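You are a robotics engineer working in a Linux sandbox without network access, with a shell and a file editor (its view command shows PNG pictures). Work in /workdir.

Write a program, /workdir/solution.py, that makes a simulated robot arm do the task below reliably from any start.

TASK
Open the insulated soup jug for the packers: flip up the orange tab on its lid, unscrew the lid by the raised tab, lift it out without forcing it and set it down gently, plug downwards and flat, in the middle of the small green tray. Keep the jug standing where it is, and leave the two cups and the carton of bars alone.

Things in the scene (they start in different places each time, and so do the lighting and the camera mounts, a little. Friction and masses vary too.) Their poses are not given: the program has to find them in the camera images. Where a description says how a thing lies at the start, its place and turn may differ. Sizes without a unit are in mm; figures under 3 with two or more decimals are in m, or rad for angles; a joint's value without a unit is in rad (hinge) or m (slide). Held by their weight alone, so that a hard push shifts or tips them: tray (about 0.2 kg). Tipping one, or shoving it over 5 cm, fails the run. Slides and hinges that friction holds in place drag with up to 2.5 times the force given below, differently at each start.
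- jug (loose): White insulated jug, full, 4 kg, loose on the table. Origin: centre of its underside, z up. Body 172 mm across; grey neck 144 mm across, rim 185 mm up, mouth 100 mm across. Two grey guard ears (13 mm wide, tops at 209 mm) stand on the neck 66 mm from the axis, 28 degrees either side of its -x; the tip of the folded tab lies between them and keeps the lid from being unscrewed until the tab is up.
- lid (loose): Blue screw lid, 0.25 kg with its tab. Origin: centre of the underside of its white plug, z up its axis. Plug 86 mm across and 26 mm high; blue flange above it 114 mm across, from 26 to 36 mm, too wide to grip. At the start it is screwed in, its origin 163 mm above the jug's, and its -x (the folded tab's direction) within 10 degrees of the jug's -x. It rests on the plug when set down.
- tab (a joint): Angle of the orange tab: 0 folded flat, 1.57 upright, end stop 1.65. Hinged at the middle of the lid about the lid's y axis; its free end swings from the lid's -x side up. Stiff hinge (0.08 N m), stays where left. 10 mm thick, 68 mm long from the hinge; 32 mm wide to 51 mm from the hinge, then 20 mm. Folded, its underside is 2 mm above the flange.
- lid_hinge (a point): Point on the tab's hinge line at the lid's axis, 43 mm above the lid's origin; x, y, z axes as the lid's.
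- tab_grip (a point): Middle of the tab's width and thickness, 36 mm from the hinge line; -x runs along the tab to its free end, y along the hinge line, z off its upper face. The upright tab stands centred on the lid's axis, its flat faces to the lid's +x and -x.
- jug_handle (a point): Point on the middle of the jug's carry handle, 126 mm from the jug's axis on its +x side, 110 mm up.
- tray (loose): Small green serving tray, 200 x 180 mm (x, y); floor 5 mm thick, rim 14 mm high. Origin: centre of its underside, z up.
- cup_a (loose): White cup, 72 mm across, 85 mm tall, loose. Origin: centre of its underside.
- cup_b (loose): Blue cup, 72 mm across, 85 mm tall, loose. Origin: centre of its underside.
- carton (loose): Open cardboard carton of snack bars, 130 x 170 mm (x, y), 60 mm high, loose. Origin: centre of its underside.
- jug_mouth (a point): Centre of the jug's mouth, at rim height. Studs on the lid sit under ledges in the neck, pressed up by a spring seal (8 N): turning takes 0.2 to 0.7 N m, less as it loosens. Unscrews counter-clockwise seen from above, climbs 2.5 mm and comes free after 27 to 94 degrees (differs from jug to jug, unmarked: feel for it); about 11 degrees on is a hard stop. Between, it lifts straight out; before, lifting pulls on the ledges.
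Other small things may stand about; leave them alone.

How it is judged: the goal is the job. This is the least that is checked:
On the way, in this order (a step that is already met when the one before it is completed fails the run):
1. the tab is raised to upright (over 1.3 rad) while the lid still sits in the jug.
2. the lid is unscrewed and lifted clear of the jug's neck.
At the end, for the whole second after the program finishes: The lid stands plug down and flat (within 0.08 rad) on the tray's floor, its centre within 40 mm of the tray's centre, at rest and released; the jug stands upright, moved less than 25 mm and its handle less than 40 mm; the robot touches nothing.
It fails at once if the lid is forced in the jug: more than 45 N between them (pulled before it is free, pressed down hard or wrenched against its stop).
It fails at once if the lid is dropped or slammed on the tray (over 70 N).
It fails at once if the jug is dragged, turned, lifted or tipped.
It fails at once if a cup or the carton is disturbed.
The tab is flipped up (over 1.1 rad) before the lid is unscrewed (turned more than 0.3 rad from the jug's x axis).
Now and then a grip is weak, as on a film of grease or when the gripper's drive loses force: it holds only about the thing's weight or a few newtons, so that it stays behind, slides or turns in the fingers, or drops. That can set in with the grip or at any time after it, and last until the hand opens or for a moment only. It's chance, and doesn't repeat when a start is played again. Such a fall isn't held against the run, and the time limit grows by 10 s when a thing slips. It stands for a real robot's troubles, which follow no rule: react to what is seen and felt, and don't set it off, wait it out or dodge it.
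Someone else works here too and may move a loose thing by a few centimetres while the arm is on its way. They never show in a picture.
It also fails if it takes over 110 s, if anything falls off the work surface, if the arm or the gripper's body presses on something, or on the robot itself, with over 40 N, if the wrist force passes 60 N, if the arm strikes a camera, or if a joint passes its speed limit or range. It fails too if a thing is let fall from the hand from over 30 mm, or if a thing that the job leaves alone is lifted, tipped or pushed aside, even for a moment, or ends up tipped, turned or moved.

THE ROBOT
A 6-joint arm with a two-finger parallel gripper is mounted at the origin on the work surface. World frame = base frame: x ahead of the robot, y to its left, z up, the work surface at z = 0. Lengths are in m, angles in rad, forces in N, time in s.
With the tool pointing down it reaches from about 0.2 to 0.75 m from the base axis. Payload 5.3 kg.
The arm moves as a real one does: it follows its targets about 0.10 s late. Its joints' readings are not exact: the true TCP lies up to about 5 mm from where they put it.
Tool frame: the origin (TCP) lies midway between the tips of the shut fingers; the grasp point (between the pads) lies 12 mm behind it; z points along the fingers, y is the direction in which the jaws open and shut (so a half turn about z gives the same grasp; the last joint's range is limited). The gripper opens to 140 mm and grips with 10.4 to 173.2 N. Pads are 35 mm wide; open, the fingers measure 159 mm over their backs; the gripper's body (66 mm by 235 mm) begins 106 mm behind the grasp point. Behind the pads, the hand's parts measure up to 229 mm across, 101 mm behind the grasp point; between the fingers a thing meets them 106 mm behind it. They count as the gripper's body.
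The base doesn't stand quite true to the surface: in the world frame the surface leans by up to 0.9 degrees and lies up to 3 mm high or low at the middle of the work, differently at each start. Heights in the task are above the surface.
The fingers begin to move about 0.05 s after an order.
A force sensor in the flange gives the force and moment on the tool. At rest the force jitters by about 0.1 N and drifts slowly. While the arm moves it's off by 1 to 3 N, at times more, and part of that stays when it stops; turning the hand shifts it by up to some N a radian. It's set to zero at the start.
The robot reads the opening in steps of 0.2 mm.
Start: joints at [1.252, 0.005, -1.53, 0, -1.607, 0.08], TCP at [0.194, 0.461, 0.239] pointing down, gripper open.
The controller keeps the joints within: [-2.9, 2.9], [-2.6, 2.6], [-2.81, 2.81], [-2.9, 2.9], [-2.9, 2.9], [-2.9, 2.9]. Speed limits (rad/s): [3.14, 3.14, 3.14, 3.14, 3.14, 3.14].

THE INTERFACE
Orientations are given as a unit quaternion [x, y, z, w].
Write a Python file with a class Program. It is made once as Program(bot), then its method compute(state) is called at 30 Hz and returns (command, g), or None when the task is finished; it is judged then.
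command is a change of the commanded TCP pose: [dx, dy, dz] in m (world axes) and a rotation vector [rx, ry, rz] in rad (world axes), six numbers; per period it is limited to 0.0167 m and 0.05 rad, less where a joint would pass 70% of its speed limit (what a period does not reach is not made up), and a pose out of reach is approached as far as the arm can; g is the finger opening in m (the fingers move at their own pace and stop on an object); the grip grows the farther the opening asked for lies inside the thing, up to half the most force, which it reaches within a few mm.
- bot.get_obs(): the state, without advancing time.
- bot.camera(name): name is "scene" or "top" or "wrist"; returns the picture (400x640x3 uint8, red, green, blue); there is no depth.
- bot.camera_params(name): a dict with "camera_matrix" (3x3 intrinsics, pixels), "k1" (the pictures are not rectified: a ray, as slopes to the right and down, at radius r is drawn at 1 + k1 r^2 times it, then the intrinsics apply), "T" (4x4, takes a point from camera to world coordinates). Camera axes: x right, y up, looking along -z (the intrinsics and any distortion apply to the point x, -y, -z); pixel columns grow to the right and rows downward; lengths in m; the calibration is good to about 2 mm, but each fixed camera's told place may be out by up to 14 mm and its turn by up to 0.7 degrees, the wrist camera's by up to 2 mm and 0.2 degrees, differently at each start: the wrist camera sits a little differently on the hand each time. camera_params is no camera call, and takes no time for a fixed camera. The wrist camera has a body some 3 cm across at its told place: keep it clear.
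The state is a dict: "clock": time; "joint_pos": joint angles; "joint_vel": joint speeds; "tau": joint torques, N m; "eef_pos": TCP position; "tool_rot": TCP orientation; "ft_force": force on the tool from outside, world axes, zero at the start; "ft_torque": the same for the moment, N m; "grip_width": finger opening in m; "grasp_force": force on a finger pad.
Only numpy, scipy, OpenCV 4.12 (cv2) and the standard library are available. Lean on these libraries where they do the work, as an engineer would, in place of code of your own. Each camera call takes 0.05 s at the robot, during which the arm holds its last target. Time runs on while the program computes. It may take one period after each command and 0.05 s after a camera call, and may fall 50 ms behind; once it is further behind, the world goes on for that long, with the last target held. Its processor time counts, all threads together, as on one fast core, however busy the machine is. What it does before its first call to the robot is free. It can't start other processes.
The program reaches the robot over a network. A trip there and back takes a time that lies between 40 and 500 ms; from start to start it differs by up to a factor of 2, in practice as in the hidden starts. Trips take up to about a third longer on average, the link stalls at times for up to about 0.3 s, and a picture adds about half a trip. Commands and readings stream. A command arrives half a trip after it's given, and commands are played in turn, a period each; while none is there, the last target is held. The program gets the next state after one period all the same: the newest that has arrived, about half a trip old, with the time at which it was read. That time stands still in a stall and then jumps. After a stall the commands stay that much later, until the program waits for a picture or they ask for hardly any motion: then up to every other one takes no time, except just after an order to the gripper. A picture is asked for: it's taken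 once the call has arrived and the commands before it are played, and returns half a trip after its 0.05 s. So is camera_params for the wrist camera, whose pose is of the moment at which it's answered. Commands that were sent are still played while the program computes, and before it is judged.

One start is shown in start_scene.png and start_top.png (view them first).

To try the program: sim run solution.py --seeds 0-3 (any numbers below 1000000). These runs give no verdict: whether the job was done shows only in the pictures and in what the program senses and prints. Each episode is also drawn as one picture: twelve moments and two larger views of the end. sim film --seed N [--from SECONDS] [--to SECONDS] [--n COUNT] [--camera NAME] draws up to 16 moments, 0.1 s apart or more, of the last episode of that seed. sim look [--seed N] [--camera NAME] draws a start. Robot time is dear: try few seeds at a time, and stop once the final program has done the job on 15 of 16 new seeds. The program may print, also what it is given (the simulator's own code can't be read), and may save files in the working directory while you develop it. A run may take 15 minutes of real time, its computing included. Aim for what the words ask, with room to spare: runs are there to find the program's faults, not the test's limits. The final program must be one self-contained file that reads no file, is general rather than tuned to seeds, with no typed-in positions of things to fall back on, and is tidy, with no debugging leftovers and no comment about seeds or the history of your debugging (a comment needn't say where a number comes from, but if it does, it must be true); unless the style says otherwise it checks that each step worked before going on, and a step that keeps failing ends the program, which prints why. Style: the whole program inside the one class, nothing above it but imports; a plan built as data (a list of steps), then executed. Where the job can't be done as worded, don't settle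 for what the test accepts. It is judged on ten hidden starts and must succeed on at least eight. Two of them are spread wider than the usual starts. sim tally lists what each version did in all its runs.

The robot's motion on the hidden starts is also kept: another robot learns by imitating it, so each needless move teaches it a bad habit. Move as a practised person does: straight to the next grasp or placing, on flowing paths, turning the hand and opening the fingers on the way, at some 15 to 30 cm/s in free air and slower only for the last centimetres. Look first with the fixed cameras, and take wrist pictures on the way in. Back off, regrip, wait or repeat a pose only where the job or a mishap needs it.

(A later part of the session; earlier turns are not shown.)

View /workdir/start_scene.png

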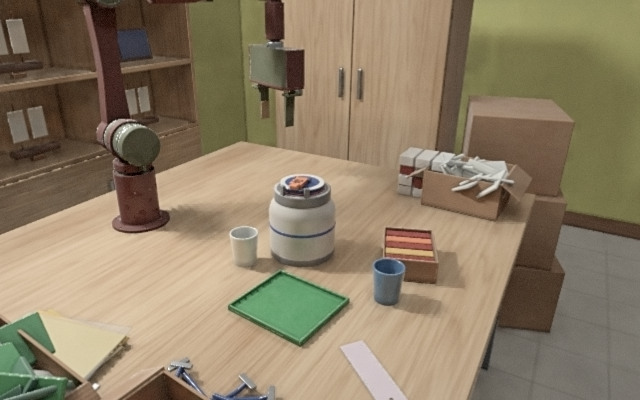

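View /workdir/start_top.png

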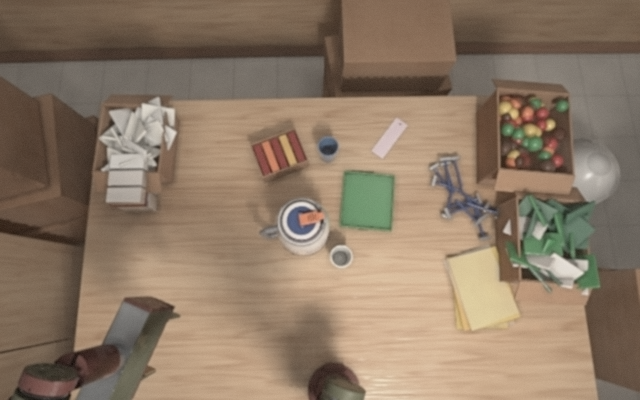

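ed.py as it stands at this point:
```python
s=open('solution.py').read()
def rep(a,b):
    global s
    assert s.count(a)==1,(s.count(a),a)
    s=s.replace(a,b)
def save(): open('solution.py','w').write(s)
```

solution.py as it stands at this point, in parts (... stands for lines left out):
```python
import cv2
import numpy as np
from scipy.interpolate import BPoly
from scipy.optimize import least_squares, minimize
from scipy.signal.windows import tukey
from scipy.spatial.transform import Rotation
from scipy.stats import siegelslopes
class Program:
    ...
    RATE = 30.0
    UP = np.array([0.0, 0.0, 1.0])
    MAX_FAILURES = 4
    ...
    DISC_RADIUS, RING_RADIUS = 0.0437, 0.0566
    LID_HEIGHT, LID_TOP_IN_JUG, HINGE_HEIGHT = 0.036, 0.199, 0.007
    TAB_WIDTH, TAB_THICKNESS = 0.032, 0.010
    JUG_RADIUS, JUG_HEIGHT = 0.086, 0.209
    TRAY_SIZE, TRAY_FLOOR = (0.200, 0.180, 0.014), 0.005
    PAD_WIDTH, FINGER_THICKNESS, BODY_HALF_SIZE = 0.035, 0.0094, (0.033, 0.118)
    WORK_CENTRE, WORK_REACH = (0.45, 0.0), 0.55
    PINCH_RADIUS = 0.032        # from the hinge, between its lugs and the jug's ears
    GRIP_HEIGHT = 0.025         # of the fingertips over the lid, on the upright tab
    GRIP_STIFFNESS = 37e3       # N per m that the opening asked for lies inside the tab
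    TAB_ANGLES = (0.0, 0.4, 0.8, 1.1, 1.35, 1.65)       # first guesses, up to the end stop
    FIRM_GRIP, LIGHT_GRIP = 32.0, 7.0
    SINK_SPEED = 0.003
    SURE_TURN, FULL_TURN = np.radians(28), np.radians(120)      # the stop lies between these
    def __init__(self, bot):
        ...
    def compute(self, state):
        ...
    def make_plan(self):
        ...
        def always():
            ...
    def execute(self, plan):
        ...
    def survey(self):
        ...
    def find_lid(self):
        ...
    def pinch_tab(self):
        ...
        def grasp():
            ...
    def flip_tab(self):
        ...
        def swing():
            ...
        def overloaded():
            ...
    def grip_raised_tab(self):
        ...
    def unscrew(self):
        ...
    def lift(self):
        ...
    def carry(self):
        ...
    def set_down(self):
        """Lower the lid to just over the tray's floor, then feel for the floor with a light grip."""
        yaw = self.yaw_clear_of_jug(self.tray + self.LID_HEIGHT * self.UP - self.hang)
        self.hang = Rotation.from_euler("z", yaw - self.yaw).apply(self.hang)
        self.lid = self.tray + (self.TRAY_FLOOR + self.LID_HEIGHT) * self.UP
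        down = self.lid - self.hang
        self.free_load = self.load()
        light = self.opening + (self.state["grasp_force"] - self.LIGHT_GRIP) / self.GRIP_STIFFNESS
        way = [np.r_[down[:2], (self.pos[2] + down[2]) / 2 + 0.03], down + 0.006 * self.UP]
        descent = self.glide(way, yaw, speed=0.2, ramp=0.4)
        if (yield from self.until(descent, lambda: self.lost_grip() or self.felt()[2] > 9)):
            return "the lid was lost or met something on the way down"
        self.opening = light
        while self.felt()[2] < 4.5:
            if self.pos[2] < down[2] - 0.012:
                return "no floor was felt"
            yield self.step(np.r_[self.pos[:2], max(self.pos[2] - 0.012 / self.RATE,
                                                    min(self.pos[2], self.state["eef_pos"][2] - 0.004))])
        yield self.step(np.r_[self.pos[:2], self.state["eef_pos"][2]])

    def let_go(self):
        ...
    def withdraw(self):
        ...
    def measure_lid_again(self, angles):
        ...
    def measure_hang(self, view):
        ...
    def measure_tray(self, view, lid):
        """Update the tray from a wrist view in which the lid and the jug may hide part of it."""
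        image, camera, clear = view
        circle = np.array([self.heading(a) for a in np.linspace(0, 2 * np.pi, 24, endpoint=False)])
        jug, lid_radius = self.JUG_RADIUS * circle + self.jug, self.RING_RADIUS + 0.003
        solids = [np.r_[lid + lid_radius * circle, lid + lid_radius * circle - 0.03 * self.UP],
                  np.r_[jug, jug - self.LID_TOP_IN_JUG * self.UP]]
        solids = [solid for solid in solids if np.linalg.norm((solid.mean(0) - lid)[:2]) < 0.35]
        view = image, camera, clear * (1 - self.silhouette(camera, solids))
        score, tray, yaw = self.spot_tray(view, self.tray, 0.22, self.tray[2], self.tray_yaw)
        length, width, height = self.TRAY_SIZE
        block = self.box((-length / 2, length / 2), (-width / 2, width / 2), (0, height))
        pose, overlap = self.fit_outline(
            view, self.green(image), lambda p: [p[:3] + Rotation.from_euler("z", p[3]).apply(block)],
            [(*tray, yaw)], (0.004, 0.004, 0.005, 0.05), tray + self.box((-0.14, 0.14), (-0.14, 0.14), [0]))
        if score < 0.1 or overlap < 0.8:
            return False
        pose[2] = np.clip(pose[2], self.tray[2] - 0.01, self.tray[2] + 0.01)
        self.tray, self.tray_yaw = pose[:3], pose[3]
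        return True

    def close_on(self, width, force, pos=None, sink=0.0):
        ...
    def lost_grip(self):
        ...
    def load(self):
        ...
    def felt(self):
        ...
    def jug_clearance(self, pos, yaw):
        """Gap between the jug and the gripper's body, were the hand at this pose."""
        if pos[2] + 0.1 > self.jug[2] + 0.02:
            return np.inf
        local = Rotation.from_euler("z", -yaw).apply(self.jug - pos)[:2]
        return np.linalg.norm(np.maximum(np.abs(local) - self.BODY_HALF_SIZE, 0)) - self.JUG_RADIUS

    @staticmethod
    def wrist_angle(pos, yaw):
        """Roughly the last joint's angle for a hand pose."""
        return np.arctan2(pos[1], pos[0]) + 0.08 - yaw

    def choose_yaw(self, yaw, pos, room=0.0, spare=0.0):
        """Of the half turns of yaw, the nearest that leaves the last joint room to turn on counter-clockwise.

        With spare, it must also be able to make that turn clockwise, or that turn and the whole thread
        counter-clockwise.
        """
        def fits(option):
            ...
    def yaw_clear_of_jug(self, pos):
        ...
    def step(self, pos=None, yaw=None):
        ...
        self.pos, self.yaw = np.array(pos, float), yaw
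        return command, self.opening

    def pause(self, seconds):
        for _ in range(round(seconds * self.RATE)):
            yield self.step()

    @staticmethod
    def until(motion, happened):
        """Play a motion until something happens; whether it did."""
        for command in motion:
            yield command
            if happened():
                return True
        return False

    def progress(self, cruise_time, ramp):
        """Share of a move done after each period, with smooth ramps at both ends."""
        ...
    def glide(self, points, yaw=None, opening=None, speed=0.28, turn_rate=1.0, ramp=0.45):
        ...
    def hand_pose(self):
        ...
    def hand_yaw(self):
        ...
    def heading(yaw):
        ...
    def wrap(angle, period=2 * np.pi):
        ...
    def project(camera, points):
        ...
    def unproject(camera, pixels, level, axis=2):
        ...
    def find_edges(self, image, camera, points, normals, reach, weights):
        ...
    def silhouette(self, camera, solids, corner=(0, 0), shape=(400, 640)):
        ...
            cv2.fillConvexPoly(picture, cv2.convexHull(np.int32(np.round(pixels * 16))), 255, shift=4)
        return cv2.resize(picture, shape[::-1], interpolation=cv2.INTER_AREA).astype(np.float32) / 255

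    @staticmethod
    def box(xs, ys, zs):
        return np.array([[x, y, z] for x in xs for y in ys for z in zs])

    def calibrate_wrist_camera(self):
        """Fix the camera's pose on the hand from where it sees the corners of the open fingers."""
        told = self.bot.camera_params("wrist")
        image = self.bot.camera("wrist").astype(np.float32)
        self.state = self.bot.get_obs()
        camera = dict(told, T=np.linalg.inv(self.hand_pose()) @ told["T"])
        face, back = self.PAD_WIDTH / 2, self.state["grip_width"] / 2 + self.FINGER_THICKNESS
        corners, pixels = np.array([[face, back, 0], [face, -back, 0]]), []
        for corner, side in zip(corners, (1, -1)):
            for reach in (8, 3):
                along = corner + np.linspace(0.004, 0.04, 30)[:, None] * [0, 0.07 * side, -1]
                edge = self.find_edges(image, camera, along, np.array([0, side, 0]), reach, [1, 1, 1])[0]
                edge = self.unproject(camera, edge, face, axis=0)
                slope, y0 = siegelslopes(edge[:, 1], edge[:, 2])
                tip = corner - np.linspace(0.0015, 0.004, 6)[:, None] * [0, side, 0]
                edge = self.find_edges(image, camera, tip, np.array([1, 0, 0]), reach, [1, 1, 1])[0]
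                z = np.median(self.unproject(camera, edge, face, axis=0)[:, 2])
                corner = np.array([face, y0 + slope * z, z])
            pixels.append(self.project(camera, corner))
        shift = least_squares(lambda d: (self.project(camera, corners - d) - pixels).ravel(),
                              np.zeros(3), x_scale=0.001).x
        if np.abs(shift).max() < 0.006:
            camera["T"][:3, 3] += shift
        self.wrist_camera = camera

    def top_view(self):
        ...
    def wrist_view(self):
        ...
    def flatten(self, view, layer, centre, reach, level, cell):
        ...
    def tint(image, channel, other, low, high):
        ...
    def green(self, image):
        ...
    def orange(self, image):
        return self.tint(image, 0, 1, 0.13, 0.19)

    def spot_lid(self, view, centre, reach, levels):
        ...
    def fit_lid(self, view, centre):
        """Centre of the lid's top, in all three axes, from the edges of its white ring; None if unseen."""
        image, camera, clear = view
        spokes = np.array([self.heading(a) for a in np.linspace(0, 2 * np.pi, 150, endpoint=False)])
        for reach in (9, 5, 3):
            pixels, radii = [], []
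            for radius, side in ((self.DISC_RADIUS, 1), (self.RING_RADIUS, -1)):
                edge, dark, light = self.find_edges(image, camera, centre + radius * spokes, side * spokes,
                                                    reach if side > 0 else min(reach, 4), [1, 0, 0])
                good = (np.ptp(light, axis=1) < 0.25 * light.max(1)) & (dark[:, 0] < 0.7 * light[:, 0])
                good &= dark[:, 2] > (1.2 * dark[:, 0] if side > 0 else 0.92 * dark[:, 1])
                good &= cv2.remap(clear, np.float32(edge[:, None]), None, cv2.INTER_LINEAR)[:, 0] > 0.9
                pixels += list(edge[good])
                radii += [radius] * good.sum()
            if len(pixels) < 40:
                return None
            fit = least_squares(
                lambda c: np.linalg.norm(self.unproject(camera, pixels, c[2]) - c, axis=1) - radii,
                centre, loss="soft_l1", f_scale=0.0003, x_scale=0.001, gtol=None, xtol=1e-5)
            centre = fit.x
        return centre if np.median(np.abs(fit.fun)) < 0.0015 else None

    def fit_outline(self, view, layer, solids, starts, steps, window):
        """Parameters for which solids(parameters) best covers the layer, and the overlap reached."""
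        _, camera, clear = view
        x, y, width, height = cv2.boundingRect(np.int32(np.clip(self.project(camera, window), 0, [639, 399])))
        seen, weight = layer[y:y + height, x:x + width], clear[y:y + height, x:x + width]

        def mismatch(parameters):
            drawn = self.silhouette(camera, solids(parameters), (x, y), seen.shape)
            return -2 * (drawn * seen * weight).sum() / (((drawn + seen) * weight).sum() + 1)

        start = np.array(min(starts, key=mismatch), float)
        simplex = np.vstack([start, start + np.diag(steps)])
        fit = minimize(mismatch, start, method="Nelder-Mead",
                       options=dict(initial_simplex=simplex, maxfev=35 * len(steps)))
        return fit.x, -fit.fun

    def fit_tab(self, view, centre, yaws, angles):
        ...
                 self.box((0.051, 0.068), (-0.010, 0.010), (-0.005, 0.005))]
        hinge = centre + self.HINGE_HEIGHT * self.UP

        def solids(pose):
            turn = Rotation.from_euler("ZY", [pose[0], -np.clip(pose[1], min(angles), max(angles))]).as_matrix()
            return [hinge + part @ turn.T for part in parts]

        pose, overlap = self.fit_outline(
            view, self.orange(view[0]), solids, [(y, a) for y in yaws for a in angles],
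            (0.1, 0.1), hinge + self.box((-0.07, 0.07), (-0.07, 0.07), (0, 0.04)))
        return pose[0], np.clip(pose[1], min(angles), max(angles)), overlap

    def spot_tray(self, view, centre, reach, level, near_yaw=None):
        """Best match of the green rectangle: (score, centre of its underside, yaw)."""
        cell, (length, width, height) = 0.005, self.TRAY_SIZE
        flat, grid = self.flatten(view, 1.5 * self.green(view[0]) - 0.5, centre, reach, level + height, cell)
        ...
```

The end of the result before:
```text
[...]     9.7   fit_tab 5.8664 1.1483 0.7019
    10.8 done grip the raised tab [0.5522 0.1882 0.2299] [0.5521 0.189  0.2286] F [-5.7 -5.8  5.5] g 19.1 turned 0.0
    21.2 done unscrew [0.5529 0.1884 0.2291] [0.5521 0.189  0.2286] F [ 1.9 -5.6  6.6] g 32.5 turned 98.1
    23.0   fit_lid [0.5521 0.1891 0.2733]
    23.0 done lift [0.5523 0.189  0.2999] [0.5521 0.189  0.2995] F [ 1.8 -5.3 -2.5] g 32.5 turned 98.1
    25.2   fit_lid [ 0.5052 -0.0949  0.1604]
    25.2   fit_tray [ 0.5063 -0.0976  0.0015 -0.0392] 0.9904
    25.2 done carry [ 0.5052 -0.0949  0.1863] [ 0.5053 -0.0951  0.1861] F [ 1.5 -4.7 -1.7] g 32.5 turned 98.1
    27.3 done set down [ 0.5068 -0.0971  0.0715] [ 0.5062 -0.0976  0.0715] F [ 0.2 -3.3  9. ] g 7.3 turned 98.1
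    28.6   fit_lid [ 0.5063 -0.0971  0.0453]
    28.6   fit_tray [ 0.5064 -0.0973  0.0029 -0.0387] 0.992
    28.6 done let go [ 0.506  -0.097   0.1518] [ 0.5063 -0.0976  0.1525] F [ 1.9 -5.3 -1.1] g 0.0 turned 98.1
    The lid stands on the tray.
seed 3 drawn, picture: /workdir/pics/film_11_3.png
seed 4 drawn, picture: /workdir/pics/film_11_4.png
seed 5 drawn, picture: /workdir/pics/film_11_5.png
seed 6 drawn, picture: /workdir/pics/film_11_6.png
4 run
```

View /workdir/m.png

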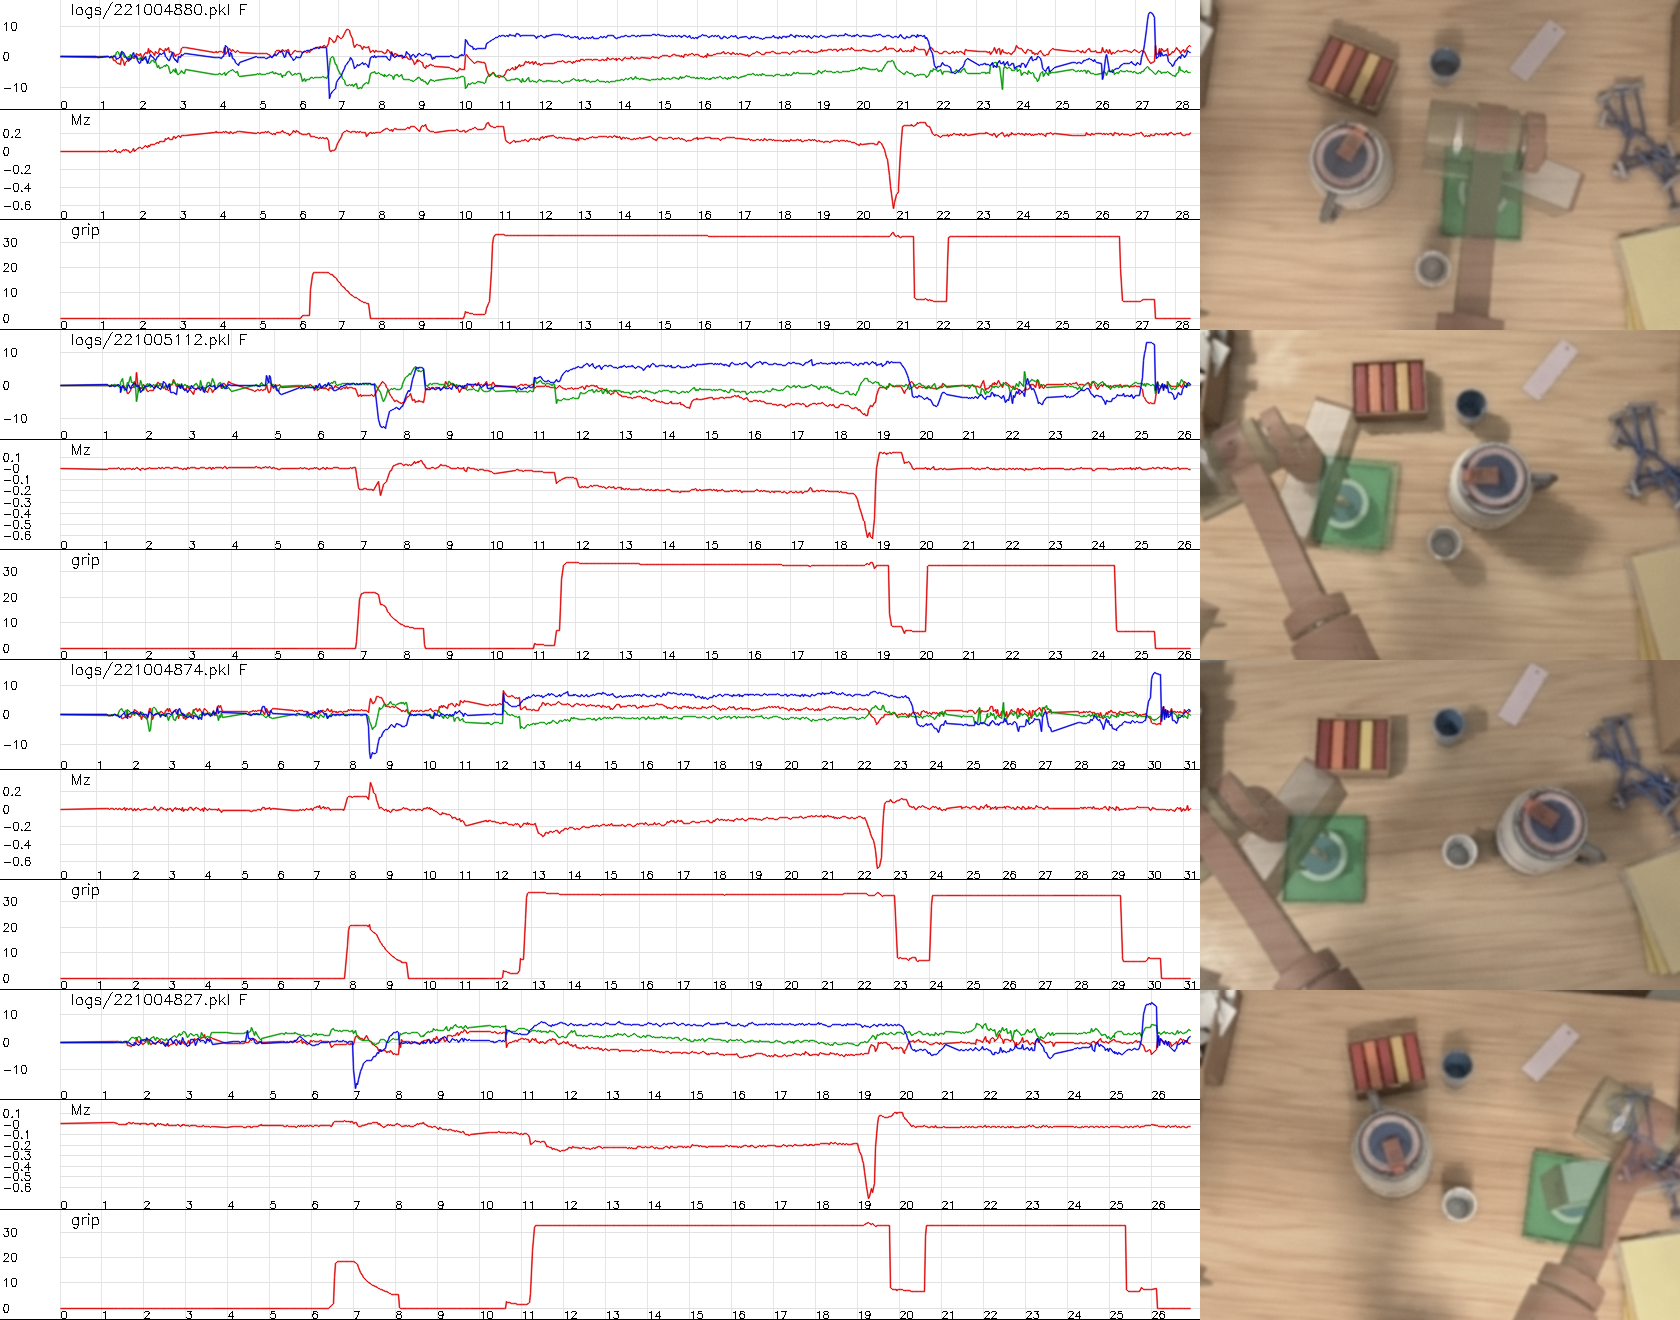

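```bash
cd /workdir; cat > tabs.py <<'E'
import pickle,sys,glob,os,cv2,numpy as np
from solution import Program as P
p=P.__new__(P);rows=[]
for f in sys.argv[1:]:
    log,pics,wc=pickle.load(open(f,'rb'));W=[x for x in pics if x[0]=='wrist'];r=[]
    for i in (1,2,3):
        im=W[i][1][130:330,200:420];o=p.orange(im.astype('f4'))
        r+=[im[...,::-1],np.dstack([np.uint8(o*255)]*3)]
    rows.append(np.hstack(r))
cv2.imwrite('m.png',cv2.resize(np.vstack(rows),None,fx=1.4,fy=1.4))
E
python3 tabs.py logs/221004827.pkl logs/221004880.pkl logs/221004874.pkl logs/221005112.pkl e3.pkl
```

View /workdir/m.png

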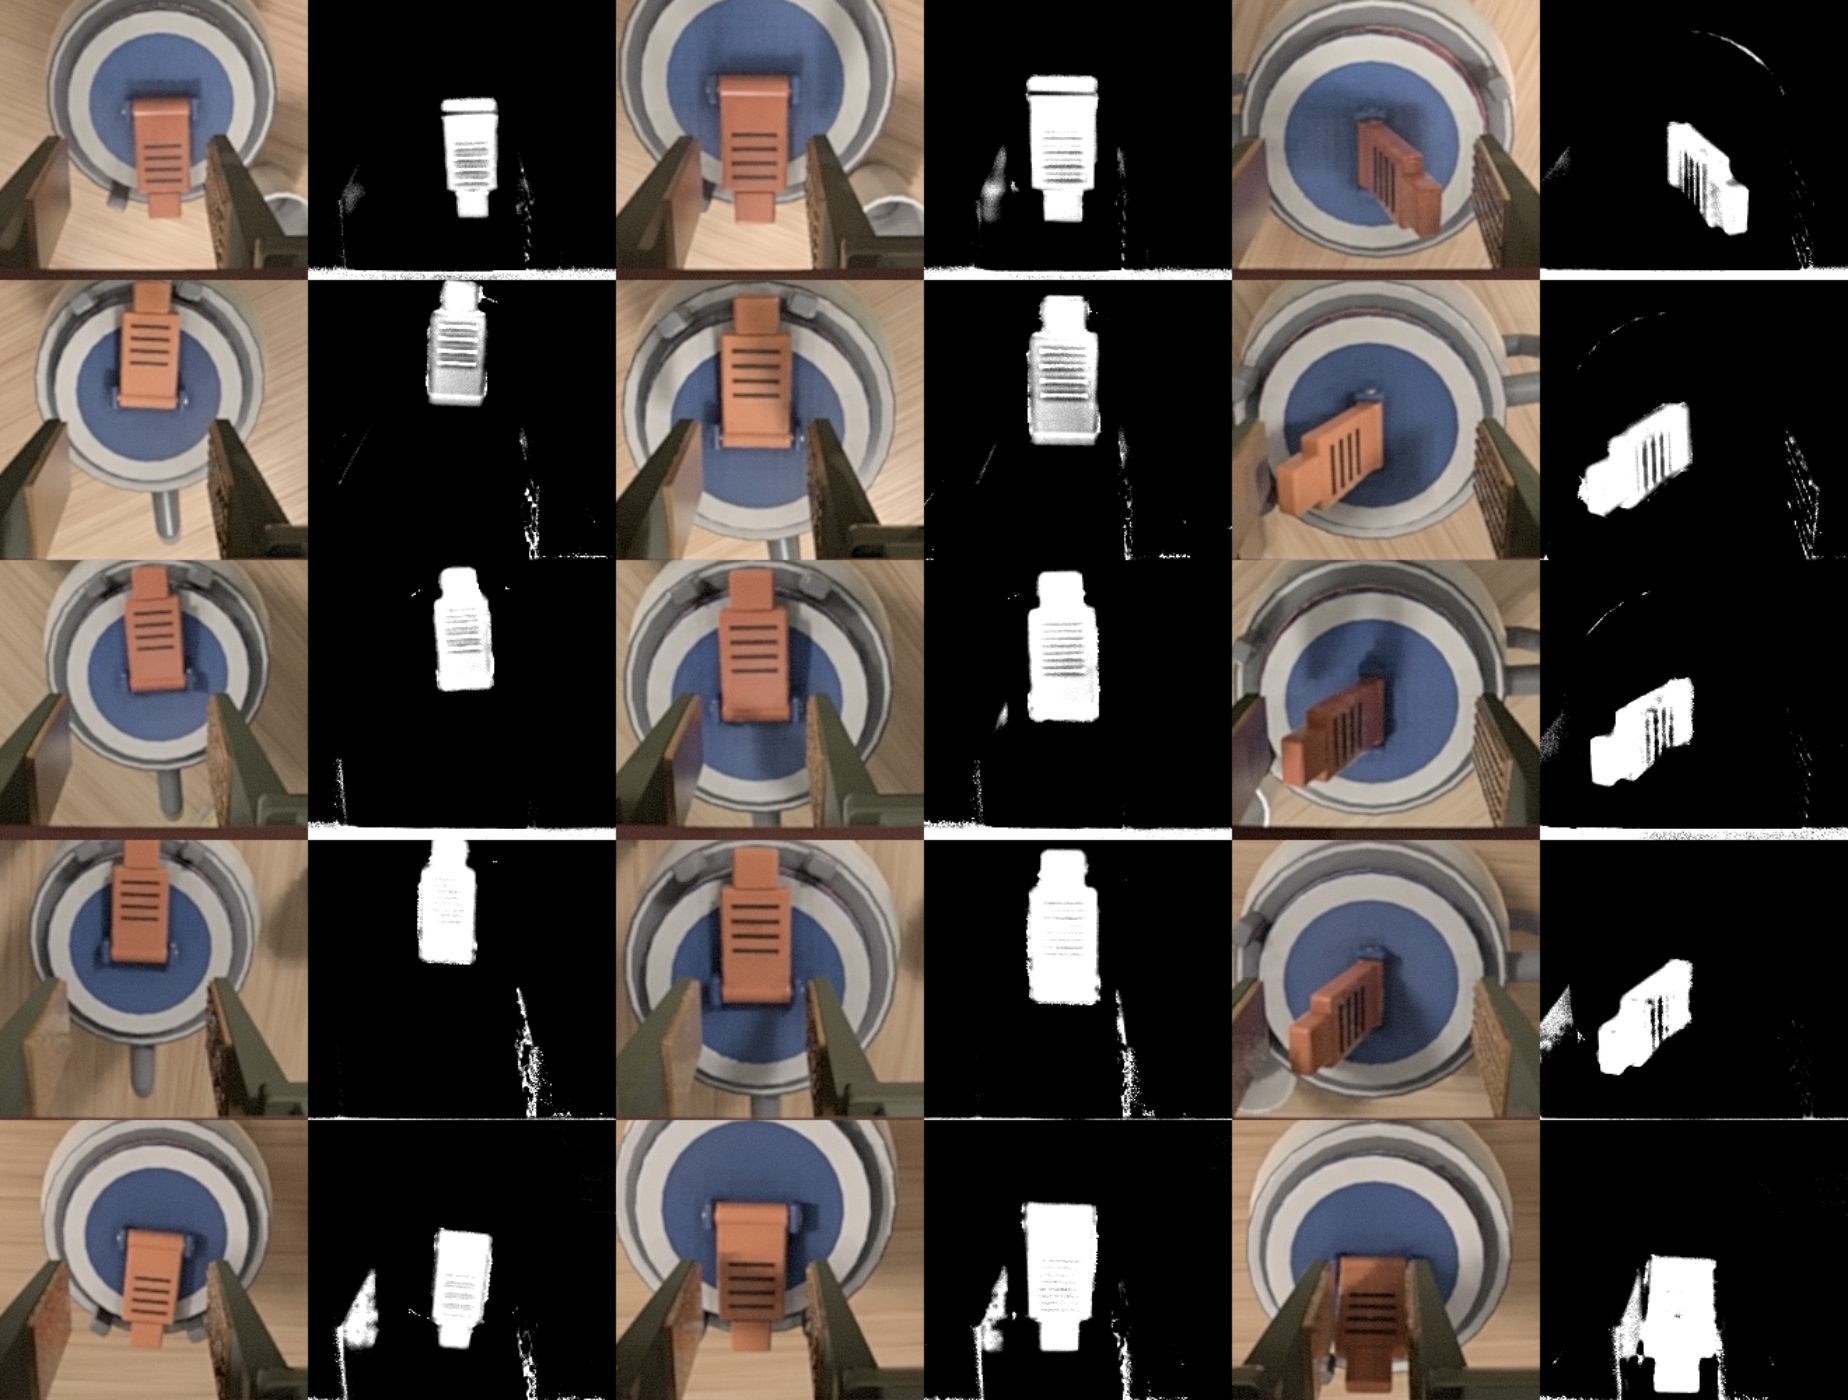

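```bash
cd /workdir; python3 - <<'E'
from ed import *
rep('''    def fit_outline(self, view, layer, solids, starts, steps, window):
        """Parameters for which solids(parameters) best covers the layer, and the overlap reached."""
        _, camera, clear = view
''','''    def fit_outline(self, view, layer, solids, starts, steps, window, owned=1.0):
        """Parameters for which solids(parameters) best covers the layer, and the overlap reached.

        Outside the owned part of the picture, colour that the solids leave uncovered doesn't count.
        """
        _, camera, clear = view
''')
rep('''        seen, weight = layer[y:y + height, x:x + width], clear[y:y + height, x:x + width]
''','''        seen, weight, owned = (part[y:y + height, x:x + width] for part in np.broadcast_arrays(layer, clear, owned))
''')
rep("(((drawn + seen) * weight).sum() + 1)","(((drawn + seen * np.maximum(drawn, owned)) * weight).sum() + 1)")
rep('''        pose, overlap = self.fit_outline(
            view, self.orange(view[0]), solids, [(y, a) for y in yaws for a in angles],
            (0.1, 0.1), hinge + self.box((-0.07, 0.07), (-0.07, 0.07), (0, 0.04)))
''','''        # Against the blue and white of the lid any warm colour is the tab; against the table only orange is.
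        on_lid = self.silhouette(view[1], [centre + (self.RING_RADIUS - 0.002) * self.circle(24)])
        layer = on_lid * self.tint(view[0], 0, 2, 0.1, 0.22) + (1 - on_lid) * self.orange(view[0])
        pose, overlap = self.fit_outline(
            view, layer, solids, [(y, a) for y in yaws for a in angles], (0.1, 0.1),
            hinge + self.box((-0.07, 0.07), (-0.07, 0.07), (0, 0.04)), on_lid)
''')
rep("        spokes = np.array([self.heading(a) for a in np.linspace(0, 2 * np.pi, 150, endpoint=False)])\n","        spokes = self.circle(150)\n")
rep("        circle = np.array([self.heading(a) for a in np.linspace(0, 2 * np.pi, 24, endpoint=False)])\n","        circle = self.circle(24)\n")
rep('''    def calibrate_wrist_camera''','''    @staticmethod
    def circle(count):
        angles = np.linspace(0, 2 * np.pi, count, endpoint=False)
        return np.c_[np.cos(angles), np.sin(angles), np.zeros(count)]

    def calibrate_wrist_camera''')
rep("0, 1, 0.13, 0.19)","0, 1, 0.12, 0.17)")
rep("down + 0.006 * self.UP]","down + 0.009 * self.UP]")
save()
E
mkdir -p tops; for s in $(seq 100 159); do f=$(sim look --seed $s --camera top | sed 's/picture: //'); mv $f tops/$s.png; done
cat > toptest.py <<'E'
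import pickle,glob,cv2,numpy as np,time
from solution import Program as P
p=P.__new__(P);cam=pickle.load(open('e3.pkl','rb'))[1][1][2];out=[];T=[]
for f in sorted(glob.glob('tops/*')):
    im=cv2.imread(f)[...,::-1].astype('f4');v=(im,cam,np.ones((400,640),'f4'))
    t=time.process_time();sc,L=p.spot_lid(v,p.WORK_CENTRE,p.WORK_REACH,[.199]);t1=time.process_time();ts,C,ty=p.spot_tray(v,p.WORK_CENTRE,p.WORK_REACH,0);t2=time.process_time()
    y,_,ov=p.fit_tab(v,L,np.arange(0,6.28,.3),[0.]);T.append((t1-t,t2-t1,time.process_time()-t2))
    u=p.project(cam,L);w=p.project(cam,C);m=v[2].copy();cv2.circle(m,tuple(u.astype(int)),25,0,-1);cv2.circle(m,tuple(w.astype(int)),45,0,-1)
    out.append((sc,p.spot_lid((im,cam,m),p.WORK_CENTRE,p.WORK_REACH,[.199])[0],ts,p.spot_tray((im,cam,m),p.WORK_CENTRE,p.WORK_REACH,0)[0],ov,*L[:2],*C[:2],np.linalg.norm((L-C)[:2])))
    b=cv2.imread(f);cv2.line(b,tuple(u.astype(int)),tuple(p.project(cam,L+.1*p.heading(y)).astype(int)),(0,255,255));cv2.circle(b,tuple(w.astype(int)),3,(0,0,255),-1)
    cv2.imwrite('/tmp/t_'+f[5:],cv2.resize(b[100:330,170:470],None,fx=.64,fy=.64,interpolation=cv2.INTER_AREA))
out=np.array(out);np.set_printoptions(precision=2,suppress=True);print(out.min(0),out.max(0),np.mean(T,0),sep='\n');print(np.argsort(out[:,-1])[:6]+100,np.argsort(-np.hypot(out[:,5],out[:,6]))[:4]+100)
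I=[cv2.imread(f) for f in sorted(glob.glob('/tmp/t_*'))];cv2.imwrite('m.png',np.vstack([np.hstack(I[i:i+10]) for i in range(0,60,10)]))
E
python3 toptest.py
```

View /workdir/m.png

```text
[ 0.62  0.    0.77  0.    0.8   0.41 -0.3   0.38 -0.26  0.21]
[0.82 0.28 1.   0.   0.93 0.71 0.32 0.7  0.33 0.6 ]
[0.21 0.39 0.04]
[113 117 147 158 139 108] [107 131 125 102]
```

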